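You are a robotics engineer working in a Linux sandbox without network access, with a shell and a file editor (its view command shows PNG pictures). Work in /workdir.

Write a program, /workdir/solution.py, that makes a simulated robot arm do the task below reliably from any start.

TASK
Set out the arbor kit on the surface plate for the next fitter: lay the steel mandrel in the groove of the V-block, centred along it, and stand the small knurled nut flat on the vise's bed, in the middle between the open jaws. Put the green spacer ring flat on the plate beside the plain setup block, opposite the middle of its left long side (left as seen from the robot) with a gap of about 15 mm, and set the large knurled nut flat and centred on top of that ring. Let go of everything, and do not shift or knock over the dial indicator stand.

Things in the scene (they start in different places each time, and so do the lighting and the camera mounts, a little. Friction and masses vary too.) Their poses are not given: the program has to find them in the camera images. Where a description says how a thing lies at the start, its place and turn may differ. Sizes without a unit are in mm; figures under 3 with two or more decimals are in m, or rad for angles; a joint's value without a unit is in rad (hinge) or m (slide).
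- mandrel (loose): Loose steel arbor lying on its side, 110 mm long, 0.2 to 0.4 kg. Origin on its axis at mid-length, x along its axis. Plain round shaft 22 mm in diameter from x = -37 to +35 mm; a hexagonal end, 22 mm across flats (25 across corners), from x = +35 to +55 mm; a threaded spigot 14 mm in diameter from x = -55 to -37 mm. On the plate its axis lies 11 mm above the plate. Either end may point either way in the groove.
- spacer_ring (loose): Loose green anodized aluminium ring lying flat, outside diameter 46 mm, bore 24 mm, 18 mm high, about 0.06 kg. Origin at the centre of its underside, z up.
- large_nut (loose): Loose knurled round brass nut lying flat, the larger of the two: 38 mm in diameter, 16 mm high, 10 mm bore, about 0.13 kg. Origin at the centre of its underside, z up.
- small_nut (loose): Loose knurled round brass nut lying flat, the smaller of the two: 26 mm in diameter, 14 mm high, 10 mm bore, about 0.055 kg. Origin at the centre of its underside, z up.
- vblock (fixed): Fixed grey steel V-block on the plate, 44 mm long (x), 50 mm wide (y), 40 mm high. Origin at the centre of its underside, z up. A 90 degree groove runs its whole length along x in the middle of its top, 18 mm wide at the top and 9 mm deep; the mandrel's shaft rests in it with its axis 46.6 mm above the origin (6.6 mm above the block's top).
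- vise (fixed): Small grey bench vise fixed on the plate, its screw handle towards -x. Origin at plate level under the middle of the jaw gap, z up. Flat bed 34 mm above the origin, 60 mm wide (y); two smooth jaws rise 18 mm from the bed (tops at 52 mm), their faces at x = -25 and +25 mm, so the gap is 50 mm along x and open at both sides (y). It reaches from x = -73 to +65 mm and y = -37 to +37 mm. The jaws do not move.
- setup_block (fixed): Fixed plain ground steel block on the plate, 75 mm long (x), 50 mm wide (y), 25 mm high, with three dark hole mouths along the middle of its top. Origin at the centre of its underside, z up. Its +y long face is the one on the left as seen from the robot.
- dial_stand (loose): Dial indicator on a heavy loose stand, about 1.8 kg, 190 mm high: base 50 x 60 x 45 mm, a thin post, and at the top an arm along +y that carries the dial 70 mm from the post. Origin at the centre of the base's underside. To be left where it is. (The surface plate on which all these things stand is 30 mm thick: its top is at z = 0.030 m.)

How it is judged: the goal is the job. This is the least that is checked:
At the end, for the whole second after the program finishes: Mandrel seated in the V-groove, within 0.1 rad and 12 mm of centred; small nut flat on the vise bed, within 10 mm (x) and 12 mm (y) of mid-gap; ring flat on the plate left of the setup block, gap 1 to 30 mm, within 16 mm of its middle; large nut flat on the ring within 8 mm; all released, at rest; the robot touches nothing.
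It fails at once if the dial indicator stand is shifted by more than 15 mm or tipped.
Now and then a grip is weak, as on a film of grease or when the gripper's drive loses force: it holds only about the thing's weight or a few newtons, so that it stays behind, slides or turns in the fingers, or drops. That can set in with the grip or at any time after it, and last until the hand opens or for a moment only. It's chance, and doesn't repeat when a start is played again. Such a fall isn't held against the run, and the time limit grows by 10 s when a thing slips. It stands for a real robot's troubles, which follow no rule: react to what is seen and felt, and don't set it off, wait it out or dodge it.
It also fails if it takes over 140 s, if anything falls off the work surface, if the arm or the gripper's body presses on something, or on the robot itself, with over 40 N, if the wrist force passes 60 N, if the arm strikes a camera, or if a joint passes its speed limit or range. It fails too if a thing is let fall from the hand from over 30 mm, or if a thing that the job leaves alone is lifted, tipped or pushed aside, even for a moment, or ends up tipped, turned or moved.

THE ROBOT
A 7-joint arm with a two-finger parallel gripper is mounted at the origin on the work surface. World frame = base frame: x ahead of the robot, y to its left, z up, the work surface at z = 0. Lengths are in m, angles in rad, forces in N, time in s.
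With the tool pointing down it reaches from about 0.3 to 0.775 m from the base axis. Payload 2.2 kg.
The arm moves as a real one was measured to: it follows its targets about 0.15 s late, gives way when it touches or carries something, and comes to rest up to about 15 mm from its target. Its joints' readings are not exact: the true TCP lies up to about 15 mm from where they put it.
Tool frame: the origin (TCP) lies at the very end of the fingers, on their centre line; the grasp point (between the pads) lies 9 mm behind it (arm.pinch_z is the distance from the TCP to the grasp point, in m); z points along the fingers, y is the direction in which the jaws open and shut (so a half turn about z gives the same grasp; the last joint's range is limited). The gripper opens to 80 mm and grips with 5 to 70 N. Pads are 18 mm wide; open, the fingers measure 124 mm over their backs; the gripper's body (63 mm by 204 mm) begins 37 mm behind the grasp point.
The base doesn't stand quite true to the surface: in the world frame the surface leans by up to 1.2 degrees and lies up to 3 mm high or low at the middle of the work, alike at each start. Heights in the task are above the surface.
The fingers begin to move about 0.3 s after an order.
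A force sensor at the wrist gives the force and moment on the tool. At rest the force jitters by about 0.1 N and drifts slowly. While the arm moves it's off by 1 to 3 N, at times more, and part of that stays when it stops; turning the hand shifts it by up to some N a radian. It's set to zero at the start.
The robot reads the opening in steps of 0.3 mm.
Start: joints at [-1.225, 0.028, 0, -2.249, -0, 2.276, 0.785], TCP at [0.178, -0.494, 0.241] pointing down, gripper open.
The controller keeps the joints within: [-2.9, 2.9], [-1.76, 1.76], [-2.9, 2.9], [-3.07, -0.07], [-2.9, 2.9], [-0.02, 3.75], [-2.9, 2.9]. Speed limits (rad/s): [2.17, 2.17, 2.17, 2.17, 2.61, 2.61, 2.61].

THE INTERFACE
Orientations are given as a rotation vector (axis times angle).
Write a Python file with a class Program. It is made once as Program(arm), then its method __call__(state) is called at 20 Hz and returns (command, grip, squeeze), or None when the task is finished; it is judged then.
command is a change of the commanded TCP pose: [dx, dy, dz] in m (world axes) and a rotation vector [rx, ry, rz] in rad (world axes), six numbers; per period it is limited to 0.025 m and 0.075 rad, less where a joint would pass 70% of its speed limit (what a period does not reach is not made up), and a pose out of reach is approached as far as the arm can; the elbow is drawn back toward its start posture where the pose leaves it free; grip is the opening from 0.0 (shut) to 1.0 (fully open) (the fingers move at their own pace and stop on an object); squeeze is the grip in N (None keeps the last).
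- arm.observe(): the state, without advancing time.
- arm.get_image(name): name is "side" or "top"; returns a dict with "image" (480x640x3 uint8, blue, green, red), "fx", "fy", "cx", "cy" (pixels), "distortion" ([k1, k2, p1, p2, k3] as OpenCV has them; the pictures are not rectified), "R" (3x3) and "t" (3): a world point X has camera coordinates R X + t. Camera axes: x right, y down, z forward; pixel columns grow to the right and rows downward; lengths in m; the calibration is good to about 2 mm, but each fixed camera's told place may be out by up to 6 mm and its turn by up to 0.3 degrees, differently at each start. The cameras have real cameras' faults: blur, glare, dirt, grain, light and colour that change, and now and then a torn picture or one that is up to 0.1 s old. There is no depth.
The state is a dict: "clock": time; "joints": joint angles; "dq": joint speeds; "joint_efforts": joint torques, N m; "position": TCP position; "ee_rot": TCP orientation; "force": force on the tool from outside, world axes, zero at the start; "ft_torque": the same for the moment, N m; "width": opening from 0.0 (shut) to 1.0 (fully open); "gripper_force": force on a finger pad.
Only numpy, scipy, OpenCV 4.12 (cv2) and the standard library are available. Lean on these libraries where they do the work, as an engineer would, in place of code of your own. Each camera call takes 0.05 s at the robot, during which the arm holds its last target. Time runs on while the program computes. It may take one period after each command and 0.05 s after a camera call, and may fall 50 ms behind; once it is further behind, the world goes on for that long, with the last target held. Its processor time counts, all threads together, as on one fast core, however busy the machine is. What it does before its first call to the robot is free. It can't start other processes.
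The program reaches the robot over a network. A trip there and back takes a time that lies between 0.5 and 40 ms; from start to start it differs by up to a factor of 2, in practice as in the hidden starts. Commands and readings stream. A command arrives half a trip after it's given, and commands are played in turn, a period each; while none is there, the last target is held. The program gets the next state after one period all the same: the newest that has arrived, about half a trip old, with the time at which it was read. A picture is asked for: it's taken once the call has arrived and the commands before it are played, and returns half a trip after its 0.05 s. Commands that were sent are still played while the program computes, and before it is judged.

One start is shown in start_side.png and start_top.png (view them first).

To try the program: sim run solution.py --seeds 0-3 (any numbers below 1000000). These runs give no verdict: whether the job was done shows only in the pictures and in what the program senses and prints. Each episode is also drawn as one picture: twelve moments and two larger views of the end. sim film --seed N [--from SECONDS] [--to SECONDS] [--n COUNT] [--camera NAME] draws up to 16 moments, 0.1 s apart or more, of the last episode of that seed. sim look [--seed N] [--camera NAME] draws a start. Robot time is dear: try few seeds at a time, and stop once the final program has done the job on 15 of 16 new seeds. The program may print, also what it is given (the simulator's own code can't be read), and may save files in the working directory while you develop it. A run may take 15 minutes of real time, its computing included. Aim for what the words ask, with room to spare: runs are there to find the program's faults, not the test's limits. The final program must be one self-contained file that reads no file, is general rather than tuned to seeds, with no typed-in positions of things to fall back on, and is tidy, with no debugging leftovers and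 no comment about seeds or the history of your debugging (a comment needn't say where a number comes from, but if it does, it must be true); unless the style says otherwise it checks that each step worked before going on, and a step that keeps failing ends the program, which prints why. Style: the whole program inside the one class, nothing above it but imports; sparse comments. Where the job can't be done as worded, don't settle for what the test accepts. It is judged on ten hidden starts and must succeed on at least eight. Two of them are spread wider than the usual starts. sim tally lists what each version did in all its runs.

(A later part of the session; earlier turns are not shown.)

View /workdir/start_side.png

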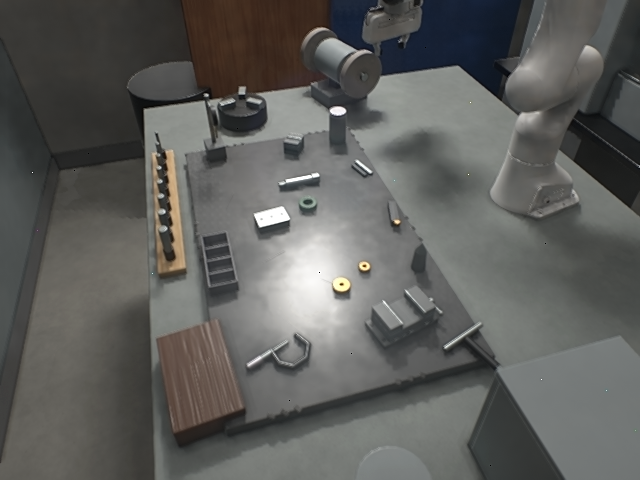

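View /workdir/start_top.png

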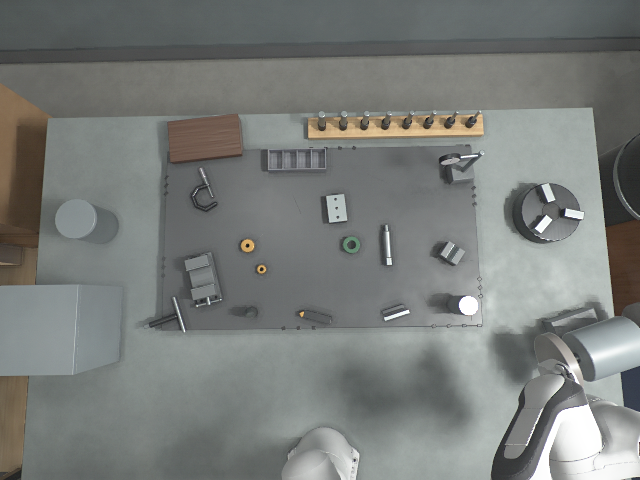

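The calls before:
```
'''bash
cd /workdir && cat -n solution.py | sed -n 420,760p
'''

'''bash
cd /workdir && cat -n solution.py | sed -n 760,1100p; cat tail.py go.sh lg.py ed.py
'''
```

```text
   420	        free = np.ones(len(points), bool)
   421	        for planes in model["planes"]:
   422	            rate = (eye - points) @ planes[:, :3].T + 1e-12
   423	            cross = -(points @ planes[:, :3].T + planes[:, 3] + 3e-4) / rate
   424	            free &= np.where(rate < 0, cross, 0).max(1).clip(0) >= np.where(rate > 0, cross, 1).min(1)
   425	        return free
   426	
   427	    def template(self, points, tangents, lengths, yaw):
   428	        turn = self.turn(yaw)
   429	        cells = (points @ turn.T)[:, :2] / self.CELL
   430	        half = int(np.abs(cells).max()) + 2
   431	        angle = 2 * (np.arctan2(tangents[:, 0], tangents[:, 1]) - yaw)
   432	        values = -np.c_[np.cos(angle), np.sin(angle)] * (lengths / lengths.sum())[:, None]
   433	        out = np.zeros((2 * half + 1, 2 * half + 1, 2), np.float32)
   434	        low = np.floor(cells).astype(int)
   435	        for corner in ((0, 0), (0, 1), (1, 0), (1, 1)):
   436	            share = np.prod(1 - np.abs(cells - low - corner), 1)
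   437	            np.add.at(out, tuple((low + corner + half).T), values * share[:, None])
   438	        return cv2.split(out)
   439	
   440	    # ---------------------------------------------------------------- geometry and calibration
   441	
   442	    @staticmethod
   443	    def turn(yaw):
   444	        c, s = np.cos(yaw), np.sin(yaw)
   445	        return np.array([[c, -s, 0], [s, c, 0], [0, 0, 1]])
   446	
   447	    @staticmethod
   448	    def rigid(rotvec, shift):
   449	        pose = np.eye(4)
   450	        pose[:3, :3], pose[:3, 3] = cv2.Rodrigues(np.array(rotvec, float))[0], shift
   451	        return pose
   452	
   453	    def plate_pose(self, errors):
   454	        return (self.rigid((*errors[:2], 0), (0.55, 0, 0.03 + errors[2]))
   455	                @ self.rigid((0, 0, 0), (-0.55, 0, 0)))
   456	
   457	    def camera_matrix(self, camera, errors):
   458	        lens, pose = self.told[camera]
   459	        k = 3 + 6 * self.CAMERAS.index(camera)
   460	        return lens @ (self.rigid(errors[k:k + 3], errors[k + 3:k + 6]) @ pose
   461	                       @ self.plate_pose(errors))[:3]
   462	
   463	    @staticmethod
   464	    def project(matrix, points):
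   465	        p = points @ matrix[:, :3].T + matrix[:, 3]
   466	        return p[..., :2] / p[..., 2:]
   467	
   468	    @staticmethod
   469	    def eye(matrix):
   470	        return -np.linalg.solve(matrix[:, :3], matrix[:, 3])
   471	
   472	    @staticmethod
   473	    def ground(matrix, pixel, z):
   474	        """Where the ray through a pixel meets the level z."""
   475	        p = np.linalg.solve(np.c_[matrix[:, :2], matrix[:, 2] * z + matrix[:, 3]], np.r_[pixel, 1])
   476	        return p[:2] / p[2]
   477	
   478	    def hand_poses(self, joints, errors):
   479	        """Tool poses in the plate frame for rows of joint readings."""
   480	        q = np.atleast_2d(joints) + errors[15:22]
   481	        pose = np.linalg.inv(self.plate_pose(errors))
   482	        for angle, (a, d, twist) in zip(q.T, ((0, 0.333, 0), (0, 0, -1), (0, 0.316, 1),
   483	                                              (0.0825, 0, 1), (-0.0825, 0.384, -1), (0, 0, 1),
   484	                                              (0.088, 0, 1))):
   485	            spin = np.tile(np.eye(4), (len(q), 1, 1))
   486	            spin[:, 0, 0] = spin[:, 1, 1] = np.cos(angle)
   487	            spin[:, 1, 0], spin[:, 0, 1], spin[:, 2, 3] = np.sin(angle), -np.sin(angle), d
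   488	            pose = pose @ self.rigid((twist * np.pi / 2, 0, 0), (a, 0, 0)) @ spin
   489	        return pose @ self.rigid((0, 0, -np.pi / 4), (0, 0, 0.2192))
   490	
   491	    def residuals(self, errors):
   492	        matrix = {c: self.camera_matrix(c, errors) for c in self.CAMERAS}
   493	        out = [np.zeros(0)]
   494	        for z, pixels, spread in self.pairs.values():
   495	            top, side = (self.ground(matrix[c], pixels[c], z) for c in self.CAMERAS)
   496	            out.append((top - side) / spread)
   497	        if self.sightings:
   498	            poses = self.hand_poses([s[0] for s in self.sightings], errors)
   499	            for pose, (_, camera, point, seen, spread) in zip(poses, self.sightings):
   500	                where = pose[:3, :3] @ point + pose[:3, 3]
   501	                expected = self.project(matrix[camera], where) if camera else where[2:]
   502	                out.append((expected - seen) / spread)
   503	        return np.concatenate(out)
   504	
   505	    def calibrate(self):
   506	        def cost(scaled):
   507	            r = self.residuals(scaled * self.SPREADS)
   508	            return np.r_[scaled, r / (1 + (r / 2.5) ** 2) ** 0.25]
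   509	
   510	        fit = least_squares(cost, self.errors / self.SPREADS, method="lm", ftol=1e-3)
   511	        self.errors = fit.x * self.SPREADS
   512	        self.matrix = {c: self.camera_matrix(c, self.errors) for c in self.CAMERAS}
   513	
   514	    # ---------------------------------------------------------------- pictures
   515	
   516	    def photograph(self, count):
   517	        for camera in self.CAMERAS:
   518	            shots = [self.arm.get_image(camera) for _ in range(count)]
   519	            shot = shots[0]
   520	            lens = np.array([[shot["fx"], 0, shot["cx"]], [0, shot["fy"], shot["cy"]], [0, 0, 1]])
   521	            self.told[camera] = lens, np.r_[np.c_[shot["R"], shot["t"]], [[0, 0, 0, 1]]]
   522	            image = sum(s["image"].astype(np.float32) for s in shots) / count
   523	            if np.any(shot["distortion"]):
   524	                image = cv2.undistort(image, lens, np.array(shot["distortion"]))
   525	            self.matrix[camera] = self.camera_matrix(camera, self.errors)
   526	            # channels: brightness, yellowness, greenness
   527	            self.images[camera] = cv2.transform(image, np.array(
   528	                [[0.2, 0.5, 0.3], [-0.5, 0.15, 0.35], [-0.25, 0.6, -0.35]]))
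   529	            self.fields[camera] = self.edge_field(self.images[camera])
   530	
   531	    @staticmethod
   532	    def edge_field(image, knee=1.0):
   533	        """Edge direction as a doubled angle, scaled by a strength that levels off at 1."""
   534	        smooth = cv2.GaussianBlur(image, (0, 0), 0.6)
   535	        gx, gy = (cv2.Scharr(smooth, -1, k, 1 - k, scale=1 / 32) for k in (1, 0))
   536	        add = np.ones((1, 3))
   537	        xx, yy, xy = (cv2.transform(a * b, add) for a, b in ((gx, gx), (gy, gy), (gx, gy)))
   538	        power = xx + yy + 1e-6
   539	        floor = knee * (1.5 + 1.5 * np.sqrt(np.median(power[::4, ::4])))
   540	        scale = 1 / (power + floor * np.sqrt(power))
   541	        return cv2.merge([(xx - yy) * scale, 2 * xy * scale])
   542	
   543	    def plan_view(self, camera, z):
   544	        cells = np.array([[0, self.CELL, self.CORNER[0]], [self.CELL, 0, self.CORNER[1]],
   545	                          [0, 0, z], [0, 0, 1]])
   546	        return cv2.warpPerspective(self.images[camera], self.matrix[camera] @ cells, self.GRID[::-1],
   547	                                   flags=cv2.INTER_LINEAR | cv2.WARP_INVERSE_MAP)
   548	
   549	    def peaks(self, score, count):
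   550	        score = score.copy()
   551	        for _ in range(count):
   552	            _, value, _, (col, row) = cv2.minMaxLoc(score)
   553	            cv2.circle(score, (col, row), 5, -1, -1)
   554	            yield value, (row, col), self.CORNER + self.CELL * np.array([row, col])
   555	
   556	    def edge_scores(self, camera, edges, moved):
   557	        """How well the edges agree with a picture, for each set of moved points."""
   558	        points, tangents, lengths = edges
   559	        matrix = self.matrix[camera]
   560	        along = self.project(matrix, points + 1e-3 * tangents) - self.project(matrix, points)
   561	        angle = 2 * np.arctan2(along[:, 1], along[:, 0])
   562	        weight = lengths * np.linalg.norm(along, axis=1)
   563	        wanted = -np.c_[np.cos(angle), np.sin(angle)] * (weight / weight.sum())[:, None]
   564	        found = cv2.remap(self.fields[camera], self.project(matrix, moved).astype(np.float32),
   565	                          None, cv2.INTER_LINEAR)
   566	        return found.reshape(len(moved), -1) @ wanted.ravel()
   567	
   568	    def visible_edges(self, name, pose, camera):
   569	        eye, turn = self.eye(self.matrix[camera]), self.turn(pose[3])
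   570	        edges = self.outline(self.models[name], (eye - pose[:3]) @ turn)
   571	        if "can" in self.things and name != "can":
   572	            can = self.pose("can")[:3]
   573	            free = self.in_view(self.models["can"], edges[0] @ turn.T + pose[:3] - can, eye - can)
   574	            if free.sum() > 5:
   575	                return [e[free] for e in edges], free.mean()
   576	        return edges, 1.0
   577	
   578	    def fit(self, name, pose, cameras, steps, turning=True, reach=2):
   579	        """Grid search around pose (x, y, z, yaw), finer with each step."""
   580	        model, pose = self.models[name], np.array(pose, float)
   581	        seen = {camera: self.visible_edges(name, pose, camera) for camera in cameras}
   582	        span = np.arange(-reach, reach + 1)
   583	        for step in steps:
   584	            yaws = span * step * 25 if turning and model["turns"] else np.zeros(1)
   585	            shifts = np.array([(x, y, 0) for x in span for y in span]) * step
   586	            turn, total = self.turn(pose[3]), 0
   587	            for camera, ((points, tangents, lengths), share) in seen.items():
   588	                moved = np.array([points @ self.turn(pose[3] + a).T + pose[:3] for a in yaws])
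   589	                moved = (moved[:, None] + shifts[:, None]).reshape(-1, len(points), 3)
   590	                edges = points @ turn.T + pose[:3], tangents @ turn.T, lengths
   591	                total = total + share * self.edge_scores(camera, edges, moved)
   592	            a, b = divmod(total.argmax(), len(shifts))
   593	            pose += np.r_[shifts[b], yaws[a]]
   594	        return total.max() / max(sum(share for _, share in seen.values()), 1), pose
   595	
   596	    def find_plate(self):
   597	        field = sum(self.edge_field(self.plan_view(c, 0))[..., 0] for c in self.CAMERAS)
   598	        half, middle = self.models["plate"]["parts"][0].max(0)[:2], []
   599	        for axis, sign in ((0, -1), (1, 1)):
   600	            profile, span = sign * field.mean(1 - axis), round(2 * half[axis] / self.CELL)
   601	            first = (profile[:-span] + profile[span:]).argmax()
   602	            middle.append(self.CORNER[axis] + self.CELL * first + half[axis])
   603	        _, pose = self.fit("plate", np.r_[middle, 0, 0], self.CAMERAS, (0.002, 0.0007))
   604	        self.plate = np.c_[pose[:2] - half, pose[:2] + half]
   605	
   606	    def on_plate(self, margin):
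   607	        inside = (self.plate[:, 0] + margin < self.cells) & (self.cells < self.plate[:, 1] - margin)
   608	        return inside.all(2)
   609	
   610	    def search(self, name, z=0.0, count=6):
   611	        """The best fits of a model anywhere on the plate, clear of the things already found."""
   612	        model = self.models[name]
   613	        field = sum(self.edge_field(self.plan_view(c, z + model["level"])) for c in self.CAMERAS)
   614	        field = cv2.split(field * self.on_plate(0.004)[..., None])
   615	        scores = np.array([sum(cv2.filter2D(f, -1, k) for f, k in zip(field, kernels))
   616	                           for _, kernels in model["templates"]])
   617	        best = scores.max(0)
   618	        best[(self.footprints(skip=(name,)) > 0) | ~self.on_plate(0.01)] = -1
   619	        if name in ("block", "vise", "vblock"):
   620	            best[np.linalg.norm(self.cells, axis=2) > 0.775] = -1
   621	        fits = []
   622	        for _, (row, col), xy in self.peaks(best, count):
   623	            yaw = model["templates"][scores[:, row, col].argmax()][0]
   624	            for flip in {"vblock": (0, np.pi / 2), "vise": (0, np.pi), "stand": np.arange(4) * np.pi / 2}.get(name, (0,)):
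   625	                fits.append(self.fit(name, np.r_[xy, z, yaw + flip], self.CAMERAS, (0.002,)))
   626	        fits.sort(key=lambda f: -f[0])
   627	        fits = [self.fit(name, pose, self.CAMERAS, (0.0015, 0.0007)) for _, pose in fits[:4]]
   628	        return sorted(fits, key=lambda f: -f[0])
   629	
   630	    def search_upright(self, name):
   631	        """Tall round things are tried in perspective at every place, one tile at a time."""
   632	        best = np.full(self.GRID, -1, np.float32)
   633	        free = (self.footprints(skip=(name,)) == 0) & self.on_plate(0.01)
   634	        for row in range(0, self.GRID[0], 48):
   635	            for col in range(0, self.GRID[1], 48):
   636	                tile = np.s_[row:row + 48:2, col:col + 48:2]
   637	                places = np.pad(self.cells[tile][free[tile]], ((0, 0), (0, 1)))
   638	                if len(places):
   639	                    middle, total = places.mean(0), 0
   640	                    for camera in self.CAMERAS:
   641	                        points, tangents, lengths = (e[::3] for e in self.outline(
   642	                            self.models[name], self.eye(self.matrix[camera]) - middle))
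   643	                        total = total + self.edge_scores(
   644	                            camera, (points + middle, tangents, lengths), points + places[:, None])
   645	                    best[tile][free[tile]] = total
   646	        fits = [self.fit(name, np.r_[xy, 0, 0], self.CAMERAS, (0.0015, 0.0007))
   647	                for _, _, xy in self.peaks(best, 12)]
   648	        return sorted(fits, key=lambda f: -f[0])
   649	
   650	    def search_stand(self):
   651	        fits = [self.fit("stand", np.r_[post[:3], yaw], self.CAMERAS, (0.002,))
   652	                for _, post in self.search_upright("post")[:4] for yaw in np.arange(16) * np.pi / 8]
   653	        return sorted(fits + self.search("stand"), key=lambda f: -f[0])
   654	
   655	    def streak_templates(self):
   656	        """For each turn: a bar of the mandrel's size, less what would continue or flank it."""
   657	        x, y = np.mgrid[-32:33, -32:33] * self.CELL
   658	        for yaw in np.arange(0, np.pi, np.pi / 30):
   659	            along, across = (np.abs(v) for v in (x * np.cos(yaw) + y * np.sin(yaw),
   660	                                                 y * np.cos(yaw) - x * np.sin(yaw)))
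   661	            bar = ((0.055 - along) / self.CELL + 0.5).clip(0, 1) * ((0.012 - across) / self.CELL + 0.5).clip(0, 1)
   662	            ends = (along > 0.058) & (along < 0.075) & (across < 0.012)
   663	            flanks = (along < 0.055) & (across > 0.017) & (across < 0.027)
   664	            yield yaw, (bar / bar.sum() - 0.5 * ends / ends.sum() - 0.5 * flanks / flanks.sum()).astype(np.float32)
   665	
   666	    def search_mandrel(self, z, groove=None):
   667	        """Polished steel shows as a bar of bright streaks rather than as an outline."""
   668	        field = bright = 0
   669	        for camera, share in zip(self.CAMERAS, (0.65, 0.35)):
   670	            view = self.plan_view(camera, z + 0.013)
   671	            field = field + share * self.edge_field(view, knee=3)
   672	            plate = cv2.medianBlur(view[..., 0].astype(np.uint8), 41)
   673	            bright = bright + share * ((view[..., 0] - plate) / 50).clip(0, 1)
   674	        scores = np.array([cv2.filter2D(bright + field @ np.float32([np.cos(2 * yaw), -np.sin(2 * yaw)]), -1, kernel)
   675	                           for yaw, kernel in self.streaks])
   676	        best = scores.max(0)
   677	        best[~self.on_plate(0.02) | (np.linalg.norm(self.cells, axis=2) > 0.775)] = -1
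   678	        if groove is not None:
   679	            best[np.linalg.norm(self.cells - groove[:2], axis=2) > 0.03] = -1
   680	        fits = []
   681	        for value, (row, col), xy in self.peaks(best, 6 if groove is None else 2):
   682	            yaw = self.streaks[scores[:, row, col].argmax()][0]
   683	            score, pose = self.align_mandrel(np.r_[xy, z, yaw], groove)
   684	            fits.append((score + value, pose))
   685	        return sorted(fits, key=lambda f: -f[0])
   686	
   687	    def align_mandrel(self, pose, groove):
   688	        """Takes its direction from its highlights and its place lengthwise from its outline."""
   689	        along, across = np.gradient(cv2.GaussianBlur(self.patch(pose, -30, 30, 12), (0, 0), 1.5))
   690	        pose[3] += np.clip(np.angle(-np.sum((along + 1j * across) ** 2)) / 2, -0.12, 0.12)
   691	        sideways = range(-3, 4)
   692	        if groove is not None and abs(np.sin(pose[3] - groove[3])) < 0.12:
   693	            normal = self.turn(groove[3])[:, 1]
   694	            off = (pose - groove)[:3] @ normal
   695	            if abs(off) < 0.008:  # a shaft that lies over the groove can only be in it
   696	                pose, sideways = np.r_[pose[:3] - off * normal, groove[3]], (0,)
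   697	        if self.patch(pose, 41, 51, 7).mean() < self.patch(pose, -51, -41, 7).mean():
   698	            pose[3] += np.pi  # the flat of the hexagon is the brighter end
   699	        turn, total = self.turn(pose[3]), 0
   700	        shifts = np.array([(x, y, 0) for x in range(-9, 10) for y in sideways]) @ turn.T / 1000
   701	        for camera in self.CAMERAS:
   702	            (points, tangents, lengths), share = self.visible_edges("mandrel", pose, camera)
   703	            points = points @ turn.T + pose[:3]
   704	            total = total + share / 2 * self.edge_scores(
   705	                camera, (points, tangents @ turn.T, lengths), points + shifts[:, None])
   706	        return total.max(), pose + np.r_[shifts[total.argmax()], 0]
   707	
   708	    def patch(self, pose, start, stop, half):
   709	        """Brightness along the mandrel's back, seen from above, on a millimetre grid."""
   710	        grid = np.moveaxis(np.mgrid[start:stop + 1, -half:half + 1, 17:18][..., 0], 0, 2) / 1000
   711	        pixels = self.project(self.matrix["top"], grid @ self.turn(pose[3]).T + pose[:3])
   712	        return cv2.remap(self.images["top"][..., 0], np.float32(pixels), None, cv2.INTER_CUBIC)
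   713	
   714	    def footprints(self, skip):
   715	        mask = np.zeros(self.GRID, np.uint8)
   716	        for name in self.things.keys() - set(skip):
   717	            pose = self.pose(name)
   718	            for part in self.models[name]["parts"]:
   719	                self.draw_part(mask, part @ self.turn(pose[3]).T + pose[:3])
   720	        return cv2.dilate(mask, np.ones((7, 7), np.uint8))
   721	
   722	    def colour_scores(self, name, camera, z):
   723	        """Likeness to a flat-lying ring or nut of the right colour and size, all over the plate."""
   724	        radius, bore, height = self.ROUND[name]
   725	        view = self.plan_view(camera, z + height)
   726	        colour = view[..., 2] - 0.2 * view[..., 1] if name == "ring" else view[..., 1] - view[..., 2]
   727	        half = int(radius / self.CELL) + 4
   728	        distance = self.CELL * np.hypot(*np.mgrid[-half:half + 1, -half:half + 1])
   729	        disc = (np.clip((radius - distance) / 0.004 + 0.5, 0, 1)
   730	                * np.clip((distance - bore) / 0.004 + 0.5, 0, 1)).astype(np.float32)
   731	        padded = cv2.copyMakeBorder(colour, *[half] * 4, cv2.BORDER_REPLICATE)
   732	        contrast = cv2.matchTemplate(padded, disc, cv2.TM_CCOEFF) / (disc.var() * disc.size)
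   733	        return cv2.matchTemplate(padded, disc, cv2.TM_CCOEFF_NORMED) * np.clip(contrast / 8, 0, 1)
   734	
   735	    def measure(self, name, pose, side_guess=None):
   736	        """Fits a thing in each picture on its own and notes the pixels of its upper face."""
   737	        level = pose[2] + self.models[name]["level"]
   738	        pixels, scores = {}, {}
   739	        for camera in self.CAMERAS:
   740	            guess = pose
   741	            if camera == "side" and side_guess is not None:
   742	                guess = self.fit(name, side_guess, (camera,), (0.0015,), False, 9)[1]
   743	            scores[camera], fitted = self.fit(name, guess, (camera,), (0.0012, 0.0005, 0.0002), False)
   744	            pixels[camera] = self.project(self.matrix[camera], np.r_[fitted[:2], level])
   745	        self.things[name] = {"z": pose[2], "yaw": pose[3], "pixels": pixels, "scores": scores}
   746	
   747	    def note(self, name, pose):
   748	        point = pose[:3] + (0, 0, self.models[name]["level"])
   749	        self.things[name] = {"z": pose[2], "yaw": pose[3],
   750	                             "pixels": {c: self.project(self.matrix[c], point) for c in self.CAMERAS}}
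   751	
   752	    def pose(self, name):
   753	        thing = self.things[name]
   754	        level = thing["z"] + self.models[name]["level"]
   755	        top, side = (self.ground(self.matrix[c], thing["pixels"][c], level) for c in self.CAMERAS)
   756	        share = 0.3 if np.linalg.norm(side - top) < 0.003 else 0.0
   757	        return np.r_[top + share * (side - top), thing["z"], thing["yaw"]]
   758	
   759	    def pair(self, name):
   760	        """Lets a thing that both cameras see well tie the two together."""
```

```text
   760	        """Lets a thing that both cameras see well tie the two together."""
   761	        thing = self.things[name]
   762	        self.pairs.pop(name, None)
   763	        if min(thing["scores"].values()) > 0.3:
   764	            self.pairs[name] = (self.models[name]["level"], thing["pixels"],
   765	                                0.001 if name in self.ROUND else 0.0025 if name == "can" else 0.0015)
   766	        self.calibrate()
   767	
   768	    def survey(self):
   769	        self.things, self.pairs, self.errors = {}, {}, 0 * self.errors
   770	        self.calibrate()
   771	        for name in self.ROUND:
   772	            score, cell, top = next(self.peaks(self.colour_scores(name, "top", 0), 1))
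   773	            if score < 0.7:
   774	                raise self.Failure(f"the {name} was not found")
   775	            near = cv2.circle(np.zeros(self.GRID, np.float32), cell[::-1], 12, 1, -1)
   776	            side = next(self.peaks(self.colour_scores(name, "side", 0) * near, 1))[2]
   777	            self.measure(name, np.r_[top, 0, 0], np.r_[side, 0, 0])
   778	            self.pair(name)
   779	        self.find_plate()
   780	        for name in ("can", "block", "tray", "stand", "vise", "vblock"):
   781	            score, pose = (self.search_stand() if name == "stand" else
   782	                           self.search_upright(name) if name == "can" else self.search(name))[0]
   783	            if score < 0.28 and name in ("can", "tray"):
   784	                continue
   785	            if score < 0.25:
   786	                raise self.Failure(f"the {name} was not found")
   787	            self.measure(name, pose)
   788	            if name not in ("tray", "stand"):
   789	                self.pair(name)
   790	        for name in list(self.pairs):
   791	            self.measure(name, self.fit(name, self.pose(name), self.CAMERAS, (0.001, 0.0004))[1])
   792	            self.pair(name)
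   793	        self.find_plate()
   794	        fits = self.search_mandrel(0)
   795	        self.note("mandrel", fits[0][1])
   796	        self.decoys = [pose for _, pose in fits if np.linalg.norm((pose - fits[0][1])[:2]) > 0.07]
   797	        # the lathe centre is faint, so a close runner-up is avoided as well
   798	        (best, first), *others = self.search_upright("centre")
   799	        self.measure("centre", first)
   800	        for score, pose in others:
   801	            if score > best - 0.05 and np.linalg.norm(pose - first) > 0.02:
   802	                self.measure("centre's rival", pose)
   803	                break
   804	        self.map_clutter()
   805	
   806	    def locate_kit(self):
   807	        self.locate_mandrel()
   808	        self.locate_round("small nut")
   809	        self.locate_round("large nut")
   810	        if self.pose("large nut")[2] != self.ROUND["ring"][2]:
   811	            self.locate_round("ring")
   812	
   813	    def locate_mandrel(self):
   814	        fits = [(score, pose) for score, pose in self.search_mandrel(0)
   815	                if all(np.linalg.norm((pose - decoy)[:2]) > 0.015 for decoy in self.decoys)]
   816	        fits += self.search_mandrel(self.SEAT, self.pose("vblock"))
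   817	        score, pose = max(fits, key=lambda f: f[0])
   818	        if score < 0.6:
   819	            raise self.Failure("the mandrel is lost from view")
   820	        if pose[2] == 0:  # after a fall it may lean on a fixture
   821	            self.map_obstacles(skip=self.things.keys() - {"vblock", "vise", "block"})
   822	            axis = pose[:3] + np.linspace(-0.048, 0.048, 13)[:, None] * self.turn(pose[3])[:, 0]
   823	            pose[2] = 0.4 * max([top for top, distances in self.obstacles
   824	                                 if self.lookup(distances, axis[None]).min() == 0], default=0)
   825	        self.note("mandrel", pose)
   826	
   827	    def locate_round(self, name):
   828	        """Finds a ring or nut by its colour, on the plate or on top of something."""
   829	        score, _, place = next(self.peaks(self.colour_scores(name, "top", 0.015), 1))
   830	        if score < 0.5:
   831	            raise self.Failure(f"the {name} is lost from view")
   832	        height = self.ROUND[name][2]
   833	        pixel = self.project(self.matrix["top"], np.r_[place, 0.015 + height])
   834	        self.map_obstacles(skip=self.things.keys() - ({"vblock", "vise", "block", "ring"} - {name}))
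   835	        fits = []
   836	        for z in [0.0] + [top for top, _ in self.obstacles if top < 0.055]:
   837	            pose = np.r_[self.ground(self.matrix["top"], pixel, z + height), z, 0]
   838	            under = [top for top, distances in self.obstacles
   839	                     if self.lookup(distances, pose[None, None])[0, 0] < 0.002]
   840	            score, pose = self.fit(name, pose, self.CAMERAS, (0.001, 0.0005))
   841	            fits.append((score + (max(under, default=0.0) == z), pose))
   842	        self.measure(name, max(fits, key=lambda f: f[0])[1])
   843	
   844	    # ---------------------------------------------------------------- the hand in the pictures
   845	
   846	    @staticmethod
   847	    def summit(score):
   848	        """The best place in a map of scores, to a fraction of a pixel from the map's middle."""
   849	        fine = cv2.resize(score, None, fx=8, fy=8, interpolation=cv2.INTER_CUBIC)
   850	        _, value, _, place = cv2.minMaxLoc(fine)
   851	        return value, (np.array(place) + 0.5) / 8 - np.array(score.shape[::-1]) / 2
   852	
   853	    def cap_rim(self, joints):
   854	        """The rim of the dark cap on top of the wrist, in the tool frame."""
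   855	        angle = np.arange(48) * np.pi / 24
   856	        rim = np.c_[0.0347 * np.cos(angle), 0.0336 * np.sin(angle), 0.01 * np.cos(angle) - 0.2905]
   857	        return rim @ self.turn(joints[6] - np.pi / 4)
   858	
   859	    def find_cap(self, joints, reach):
   860	        hand, rim = self.hand_poses(joints, self.errors)[0], self.cap_rim(joints)
   861	        pixels = self.project(self.matrix["top"], rim @ hand[:3, :3].T + hand[:3, 3])
   862	        outward = pixels - pixels.mean(0)
   863	        outward /= np.linalg.norm(outward, axis=1)[:, None]
   864	        shifts = np.mgrid[-reach:reach + 1, -reach:reach + 1].T.reshape(-1, 1, 2)
   865	        inner, outer = (cv2.remap(self.images["top"][..., 0], np.float32(pixels + shifts + k * outward),
   866	                                  None, cv2.INTER_CUBIC) for k in (-0.8, 0.8))
   867	        score = np.tanh((outer - inner) / 80).mean(1).reshape(2 * reach + 1, -1)
   868	        value, shift = self.summit(score)
   869	        centre = rim.mean(0)
   870	        return value, centre, shift + self.project(self.matrix["top"], hand[:3, :3] @ centre + hand[:3, 3])
   871	
   872	    def find_pads(self, joints, reach):
   873	        """Matches a drawing of the shut fingers, black pads between white tips under the body."""
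   874	        hand, matrix = self.hand_poses(joints, self.errors)[0], self.matrix["side"]
   875	        centre = self.project(matrix, hand[:3, 3])
   876	        scale = np.linalg.norm(self.project(matrix, hand[:3, 3] + 0.001 * hand[:3, 1]) - centre)
   877	        size = np.int32(np.array([60, 50]) * scale)
   878	        corner = np.int32(centre - np.array([30, 33]) * scale)
   879	        drawing = np.zeros((*8 * size[::-1], 3), np.uint8)
   880	        # channel, half width and outline (y, height) in mm of a pad, a tip, a finger and the body
   881	        for channel, half, profile in ((0, 8.8, ((0, 0), (8, 0), (8, 18), (0, 18))),
   882	                                       (1, 8.8, ((8, 0), (14.5, 0), (15.5, 15.5), (8, 15.5))),
   883	                                       (1, 10, ((8, 15.5), (15.5, 15.5), (29, 40), (17, 40))),
   884	                                       (2, 16, ((0, 46), (60, 46), (60, 110), (0, 110)))):
   885	            for side in (-1, 1):
   886	                points = np.array([(x, side * y, -z) for x in (-half, half) for y, z in profile]) / 1000
   887	                pixels = self.project(matrix, points @ hand[:3, :3].T + hand[:3, 3])
   888	                cv2.fillConvexPoly(drawing, cv2.convexHull(np.int32(8 * (pixels - corner + 0.5))),
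   889	                                   np.eye(3)[channel] * 255)
   890	        drawing = cv2.GaussianBlur(cv2.resize(drawing, size, interpolation=cv2.INTER_AREA) / 255, (0, 0), 0.7)
   891	        rows, cols = np.indices(size[::-1]).reshape(2, -1)
   892	        basis = np.linalg.qr(np.c_[np.ones(len(rows)), rows, cols, drawing.reshape(-1, 3)[:, ::-1]])[0]
   893	        patch = cv2.getRectSubPix(np.log(self.images["side"][..., 0] + 30), size + 2 * reach,
   894	                                  corner + (size - 1) / 2)
   895	        windows = np.lib.stride_tricks.sliding_window_view(patch.astype(float), size[::-1])
   896	        windows = windows.reshape(-1, len(rows))
   897	        power = (windows @ basis) ** 2
   898	        pads, tips, _ = (windows @ drawing.reshape(-1, 3) / drawing.sum((0, 1))).T
   899	        score = power[:, 3:].sum(1) * (tips > pads)
   900	        best = score.argmax()
   901	        explained = power[best, 4:].sum() / (windows[best] @ windows[best] - power[best, :4].sum())
   902	        # the rounded tips draw the match a little up the fingers
   903	        return explained, np.array([0, 0, -0.0035]), centre + self.summit(score.reshape(2 * reach + 1, -1))[1]
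   904	
   905	    # ---------------------------------------------------------------- clearance
   906	
   907	    def map_clutter(self):
   908	        """Distance to anything on the plate that has no model; shadows count too."""
   909	        view = cv2.GaussianBlur(self.plan_view("top", 0.008), (0, 0), 0.8)
   910	        plate = cv2.medianBlur(view[..., 0].clip(1, 255).astype(np.uint8), 41)
   911	        tint = np.abs(view[..., 1] - np.median(view[self.on_plate(0)][:, 1]))
   912	        odd = (np.abs(view[..., 0] - plate) > 6 + 0.12 * plate) | (tint > 15)
   913	        odd &= cv2.dilate(self.footprints(skip=()), np.ones((3, 3), np.uint8)) == 0
   914	        odd = cv2.morphologyEx(odd.astype(np.uint8), cv2.MORPH_OPEN, np.ones((2, 2), np.uint8))
   915	        self.clutter = self.distances(odd)
   916	
   917	    def distances(self, mask):
   918	        return self.CELL * (cv2.distanceTransform(1 - mask, cv2.DIST_L2, 5) - 0.5).clip(0, 400)
   919	
   920	    def draw_part(self, mask, points):
   921	        cells = 16 * (points[:, :2] - self.CORNER) / self.CELL
   922	        cv2.fillConvexPoly(mask, cv2.convexHull(cells[:, ::-1].round().astype(np.int32)), 1, shift=4)
   923	
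   924	    def map_obstacles(self, skip):
   925	        """Distance maps of the known things, one for each height."""
   926	        masks = {}
   927	        for name in self.things.keys() - set(skip):
   928	            pose = self.pose(name)
   929	            for part in self.models[name]["parts"] + ([self.DIAL] if name == "stand" else []):
   930	                part = part @ self.turn(pose[3]).T + pose[:3]
   931	                top = round(part[:, 2].max(), 3)
   932	                self.draw_part(masks.setdefault(top, np.zeros(self.GRID, np.uint8)), part)
   933	        self.obstacles = [(top, self.distances(mask)) for top, mask in masks.items()]
   934	
   935	    def lookup(self, distances, points):
   936	        cells = ((points[..., 1::-1] - self.CORNER[::-1]) / self.CELL).astype(np.float32)
   937	        return cv2.remap(distances, cells, None, cv2.INTER_LINEAR, borderMode=cv2.BORDER_REPLICATE)
   938	
   939	    @staticmethod
   940	    def attitude(poses):
   941	        """Hand poses are x, y, z, yaw, pitch, roll, with the fingers down at zero."""
   942	        return Rotation.from_euler("ZXY", poses[..., [3, 5, 4]] * (1, 1, -1) + (0, np.pi, 0))
   943	
   944	    def placed(self, poses, slabs):
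   945	        """Points all over rectangles (half x, y0, y1, z) of the tool frame, for each hand pose."""
   946	        points = np.array([(x, y, z) for half, y0, y1, z in slabs
   947	                           for x in np.linspace(-half, half, int(half / 0.008) + 2)
   948	                           for y in np.linspace(y0, y1, int((y1 - y0) / 0.012) + 2)])
   949	        return points @ self.attitude(poses).as_matrix().transpose(0, 2, 1) + poses[:, None, :3]
   950	
   951	    def clearance(self, points, floor):
   952	        """For each set of points, its distance from the known things that rise above floor."""
   953	        return np.min([np.hypot(self.lookup(distances, points), (points[..., 2] - top).clip(0))
   954	                       for top, distances in self.obstacles if top > floor], (0, 2))
   955	
   956	    @staticmethod
   957	    def fingers(opening):
   958	        return [(half, side * opening / 2 - thick * (side < 0), side * opening / 2 + thick * (side > 0), z)
   959	                for half, thick, z in ((0.009, 0.015, 0), (0.011, 0.023, -0.022)) for side in (-1, 1)]
   960	
   961	    def crowding(self, poses, opening, floor):
   962	        """For each hand pose, a cost for being near things."""
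   963	        fingers, body = self.placed(poses, self.fingers(opening)), self.placed(poses, self.BODY)
   964	        rooms = self.clearance(fingers, floor), self.clearance(body, floor)
   965	        cost = (6 * (1 - rooms[0] / 0.012).clip(0) ** 2 + 10 * (1 - rooms[1] / 0.018).clip(0) ** 2
   966	                + self.BLOCKED * (np.minimum(*rooms) < 0.002))
   967	        for points, top, weight in ((fingers, 0.02, 3), (body, 0.025, 6)):
   968	            gap = np.hypot(self.lookup(self.clutter, points), (points[..., 2] - top).clip(0))
   969	            cost += weight * ((1 - gap / 0.015).clip(0) ** 2).mean(1) ** 0.5
   970	        return cost
   971	
   972	    # ---------------------------------------------------------------- motion
   973	
   974	    def hand(self):
   975	        return self.hand_poses(self.state["joints"], self.errors)[0]
   976	
   977	    def opening(self):
   978	        return 0.08 * self.state["width"]
   979	
   980	    def take_control(self):
   981	        attitude = Rotation.from_rotvec(self.state["ee_rot"])
   982	        self.sent = self.state["position"], attitude
   983	        self.target = np.r_[self.hand()[:3, 3], attitude.as_euler("ZYX")[0], 0, 0]
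   984	        self.trail, self.trim = [self.target] * 7, np.zeros(6)
   985	
   986	    def difference(self, pose, matrices):
   987	        """Shift and rotation vector that lead from 4x4 matrices to a hand pose."""
   988	        turned = self.attitude(pose) * Rotation.from_matrix(matrices[..., :3, :3]).inv()
   989	        return np.concatenate([pose[:3] - matrices[..., :3, 3], turned.as_rotvec()], -1)
   990	
   991	    def watch(self):
   992	        if self.held and self.opening() < self.held - 0.005:
   993	            self.deadline += 10
   994	            raise self.Mishap("it slipped from the fingers")
   995	        if (self.held and self.state["gripper_force"] < self.SQUEEZE / 3
   996	                and np.linalg.norm((self.target - self.origin)[:2]) < 0.005):
   997	            raise self.Mishap("the grip is weak")
   998	        pressed, self.pressed = self.pressed, np.linalg.norm(self.state["force"]) > 24
   999	        if self.guarded and pressed and self.pressed:
  1000	            raise self.Mishap("the hand ran into something")
  1001	
  1002	    def step(self, target, trimmed=True):
  1003	        """One period towards target, making up for friction and trimming away what remains."""
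  1004	        self.watch()
  1005	        before, self.target = self.trail[-1], np.array(target, float)
  1006	        self.trail = self.trail[1:] + [self.target]
  1007	        hands = self.hand_poses(self.state["joints"] + np.eye(8, 7, -1) * 1e-4, self.errors)
  1008	        lags = self.difference(self.trail[2], hands)
  1009	        self.lag, jacobian = lags[0], (lags[0] - lags[1:]).T / 1e-4
  1010	        spin = (self.attitude(self.target) * self.attitude(before).inv()).as_rotvec()
  1011	        rates = np.linalg.pinv(jacobian, 0.02) @ np.r_[self.target[:3] - before[:3], spin] * 20
  1012	        self.haste = np.abs(rates).max() / self.JOINT_SPEED
  1013	        ahead = jacobian @ (self.FRICTION * np.tanh(rates / 0.015) + self.LATENESS * rates)
  1014	        swept = np.ptp(self.trail, axis=0)
  1015	        if trimmed and swept[:2].max() < 0.015 and swept[3:].max() < 0.06:
  1016	            gain = np.array([0.14, 0.14, 0.12 * (swept[2] < 0.01), 0.1, 0.1, 0.1])
  1017	            self.trim += gain * self.lag.clip(-self.TRIM_LIMIT, self.TRIM_LIMIT)
  1018	        offset = self.trim + ahead
  1019	        wanted = self.rigid((Rotation.from_rotvec(offset[3:]) * self.attitude(self.target)).as_rotvec(),
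  1020	                            self.target[:3] + offset[:3])
  1021	        # from the plate frame to the frame of the robot's own readings
  1022	        wanted = self.rigid(self.state["ee_rot"], self.state["position"]) @ np.linalg.solve(hands[0], wanted)
  1023	        shift = wanted[:3, 3] - self.sent[0]
  1024	        twist = (Rotation.from_matrix(wanted[:3, :3]) * self.sent[1].inv()).as_rotvec()
  1025	        shift /= max(1, np.linalg.norm(shift) / 0.024)
  1026	        twist /= max(1, np.linalg.norm(twist) / 0.072)
  1027	        self.sent = self.sent[0] + shift, Rotation.from_rotvec(twist) * self.sent[1]
  1028	        yield np.r_[shift, twist], self.grip / 0.08, self.SQUEEZE
  1029	
  1030	    def wait(self, seconds, trimmed=True):
  1031	        for _ in range(round(20 * seconds)):
  1032	            yield from self.step(self.target, trimmed)
  1033	
  1034	    def settle(self, tolerance, seconds):
  1035	        for _ in range(round(20 * seconds)):
  1036	            yield from self.step(self.target)
  1037	            if (np.abs(self.trail[2] - self.target)[:3].max() < tolerance
  1038	                    and np.abs(self.lag[:3]).max() < tolerance
  1039	                    and np.abs(self.lag[3:]).max() < 12 * tolerance):
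  1040	                return
  1041	
  1042	    def move(self, goal, speed=0.42):
  1043	        start = self.target
  1044	        way = np.array(goal) - start
  1045	        length = np.linalg.norm(way[:3])
  1046	        seconds = max(1.57 * length / speed, 1.57 * np.linalg.norm(way[3:]) / 1.25,
  1047	                      np.sqrt(length / 0.22))
  1048	        done, pace = 0, 1
  1049	        while done < 1:
  1050	            done = min(done + pace / 20 / max(seconds, 0.05), 1)
  1051	            yield from self.step(start + way * (1 - np.cos(np.pi * done)) / 2)
  1052	            pace = np.clip(pace / max(self.haste, 0.8) ** 0.7, 0.2, 1)
  1053	
  1054	    def level(self, z, pose=None):
  1055	        pose = self.target if pose is None else pose
  1056	        return np.r_[pose[:2], z, pose[3:]]
  1057	
  1058	    def travel(self, goal, load=(), precise=True):
  1059	        """Up, across and down to goal, no higher than needed to pass over everything."""
  1060	        path = self.target + np.linspace(0, 1, 40)[:, None] * (goal - self.target)
  1061	        path[:, 2] = 0
  1062	        points = self.placed(path, self.fingers(max(self.grip, self.opening())) + self.BODY)
  1063	        if load:
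  1064	            points = np.hstack([points, self.placed(path * (1, 1, 1, 1, 0, 1), load)])
  1065	        height = 0.042 - points[..., 2].min()
  1066	        for top, distances in self.obstacles:
  1067	            near = self.lookup(distances, points) < 0.025
  1068	            if near.any():
  1069	                height = max(height, top + 0.022 - points[near][:, 2].min())
  1070	        if height > self.target[2]:
  1071	            yield from self.move(self.level(height), 0.22)
  1072	        yield from self.move(self.level(max(height, goal[2]), goal))
  1073	        if precise:
  1074	            yield from self.settle(0.007, 1.5)
  1075	            if self.target[2] > goal[2] + 0.005:
  1076	                yield from self.move(goal, 0.18)
  1077	
  1078	    def descend(self, lowest, expected, narrow):
  1079	        """Lowers the hand until it is at lowest or meets something, and says if it met something.
  1080	
  1081	        It slows down near the expected height and must be well centred by the narrow height.
  1082	        """
  1083	        rest, speed, patience = self.state["force"][2], 0.02, 30
  1084	        while self.target[2] > lowest:
  1085	            speed = min(speed + 0.01, np.clip(3 * (self.target[2] - expected), 0.02, 0.06))
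  1086	            if patience and np.linalg.norm(self.lag[:2]) > 0.003 + 0.3 * max(self.target[2] - narrow, 0):
  1087	                speed, patience = 0.006, patience - 1
  1088	            yield from self.step(self.level(max(self.target[2] - speed / 20, lowest)))
  1089	            rest = min(rest, 0.9 * rest + 0.1 * self.state["force"][2])
  1090	            if self.state["force"][2] - rest > 4.5:
  1091	                self.target = self.level(self.target[2] + speed / 10)
  1092	                self.trail = [self.target] * 7
  1093	                yield from self.wait(0.1, trimmed=False)
  1094	                return True
  1095	        return False


Base=Program
class Program(Base):
    def __init__(s,arm):
        s.log=[];s.looks=[];s.ev=[];s.lag=np.zeros(6);s.phase='';super().__init__(arm)
    def __call__(s,st):
        try: c=super().__call__(st)
        except Exception:
            import traceback;print(traceback.format_exc());c=None
        if c is None:
            import pickle
            n='%d'%abs(s.told['top'][1][0,3]*1e9); print('ID',n)
            pickle.dump(dict(ev=s.ev,log=s.log,looks=s.looks,errors=s.errors,told=s.told,things=s.things,plate=s.plate,sightings=s.sightings,pairs=s.pairs,decoys=s.decoys),open('/workdir/data/c%s.pkl'%n,'wb'))
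        else: s.log.append(dict(st,target=s.target,lag=s.lag,trim=s.trim.copy(),grip=s.grip,phase=s.phase))
        return c
    def photograph(s,n):
        super().photograph(n);s.looks.append((s.state['clock'],{k:v.astype(np.float16) for k,v in s.images.items()},n))
    def p(s,*a):
        with np.printoptions(precision=2,suppress=True,linewidth=200): print('%.1f'%s.state['clock'],*a)
    def calibrate_hand(s):
        s.phase='cal';yield from super().calibrate_hand()
        s.p('cal n',len(s.sightings),'res %.1f'%np.abs(s.residuals(s.errors)).max(),s.errors[[0,1,2,15,16,17,18,19,20]]*1e3)
    def pick(s,n,h):
        s.phase='pick '+n;yield from super().pick(n,h)
        s.p('picked',n,h,'lag',s.lag[:3]*1e3,'w %.1f F %.0f'%(s.opening()*1e3,s.state['gripper_force']))
    def place(s,n,h):
        s.phase='place '+n;s.h=h;yield from super().place(n,h)
    def release(s):
        s.rel=(s.phase[6:],s.hand())
        s.p('  release',getattr(s,'h',0)[3:],'err',(s.hand()[:3,3]-s.h[:3])*1e3,'f',s.state['force'],'F %.0f'%s.state['gripper_force']);yield from super().release()
    def inspect(s):
        s.phase='inspect';yield from super().inspect()
        o=''
        for n in s.GRIPS:
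            d=(s.pose(n)-s.goal(n));e=d[:3]@s.turn(s.goal(n)[3])*1e3
            if np.abs(e).max()<40: o+=' %s %s'%(n,e.round(1))+(' %.2f'%np.sin(d[3]) if n=='mandrel' else '')
        if getattr(s,'rel',None) and s.rel[0] in s.ROUND and s.in_place(s.rel[0]):
            n,h=s.rel;s.ev.append((n,h,s.pose(n)));o+=' jaw %s %.1f'%(h[:2,1].round(2),1e3*(s.pose(n)[:2]-h[:2,3])@h[:2,1])
        s.rel=None;s.p('  seen',o)
cat solution.py tail.py > dbg.py; sim run dbg.py --seeds $1 > o.txt; grep -v -E '^ *(ID|printed)' o.txt | sed 's/(forces smoothed.*limit)//'; awk '/^seed.*:/{s=$2; sub(":","",s)} /ID/{print "mv data/c"$2".pkl data/r"s".pkl"}' o.txt | sh
import pickle,numpy as np,sys
np.set_printoptions(precision=1,suppress=True,linewidth=220)
d=pickle.load(open(f'data/r{sys.argv[1]}.pkl','rb'));a,b,k=map(float,sys.argv[2:5])
for l in [l for l in d['log'] if a<=l['clock']<=b][::int(k)]:
  print('%.2f'%l['clock'],l['phase'][:9],l['target'][:3]*1e3,'%.2f'%l['target'][3],'lag',l['lag']*1e3,'trim',l['trim'][:3]*1e3,'f',l['force'],'w %.1f g %.0f F %.1f'%(l['width']*80,l['grip']*1e3,l['gripper_force']))
s=open('solution.py').read()
def rep(a,b):
    global s
    assert s.count(a)==1,(s.count(a),a)
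    s=s.replace(a,b)
def between(a,b,new):
    global s
    i=s.index(a);j=s.index(b,i);s=s[:i]+new+s[j:]
def save(): open('solution.py','w').write(s)
```

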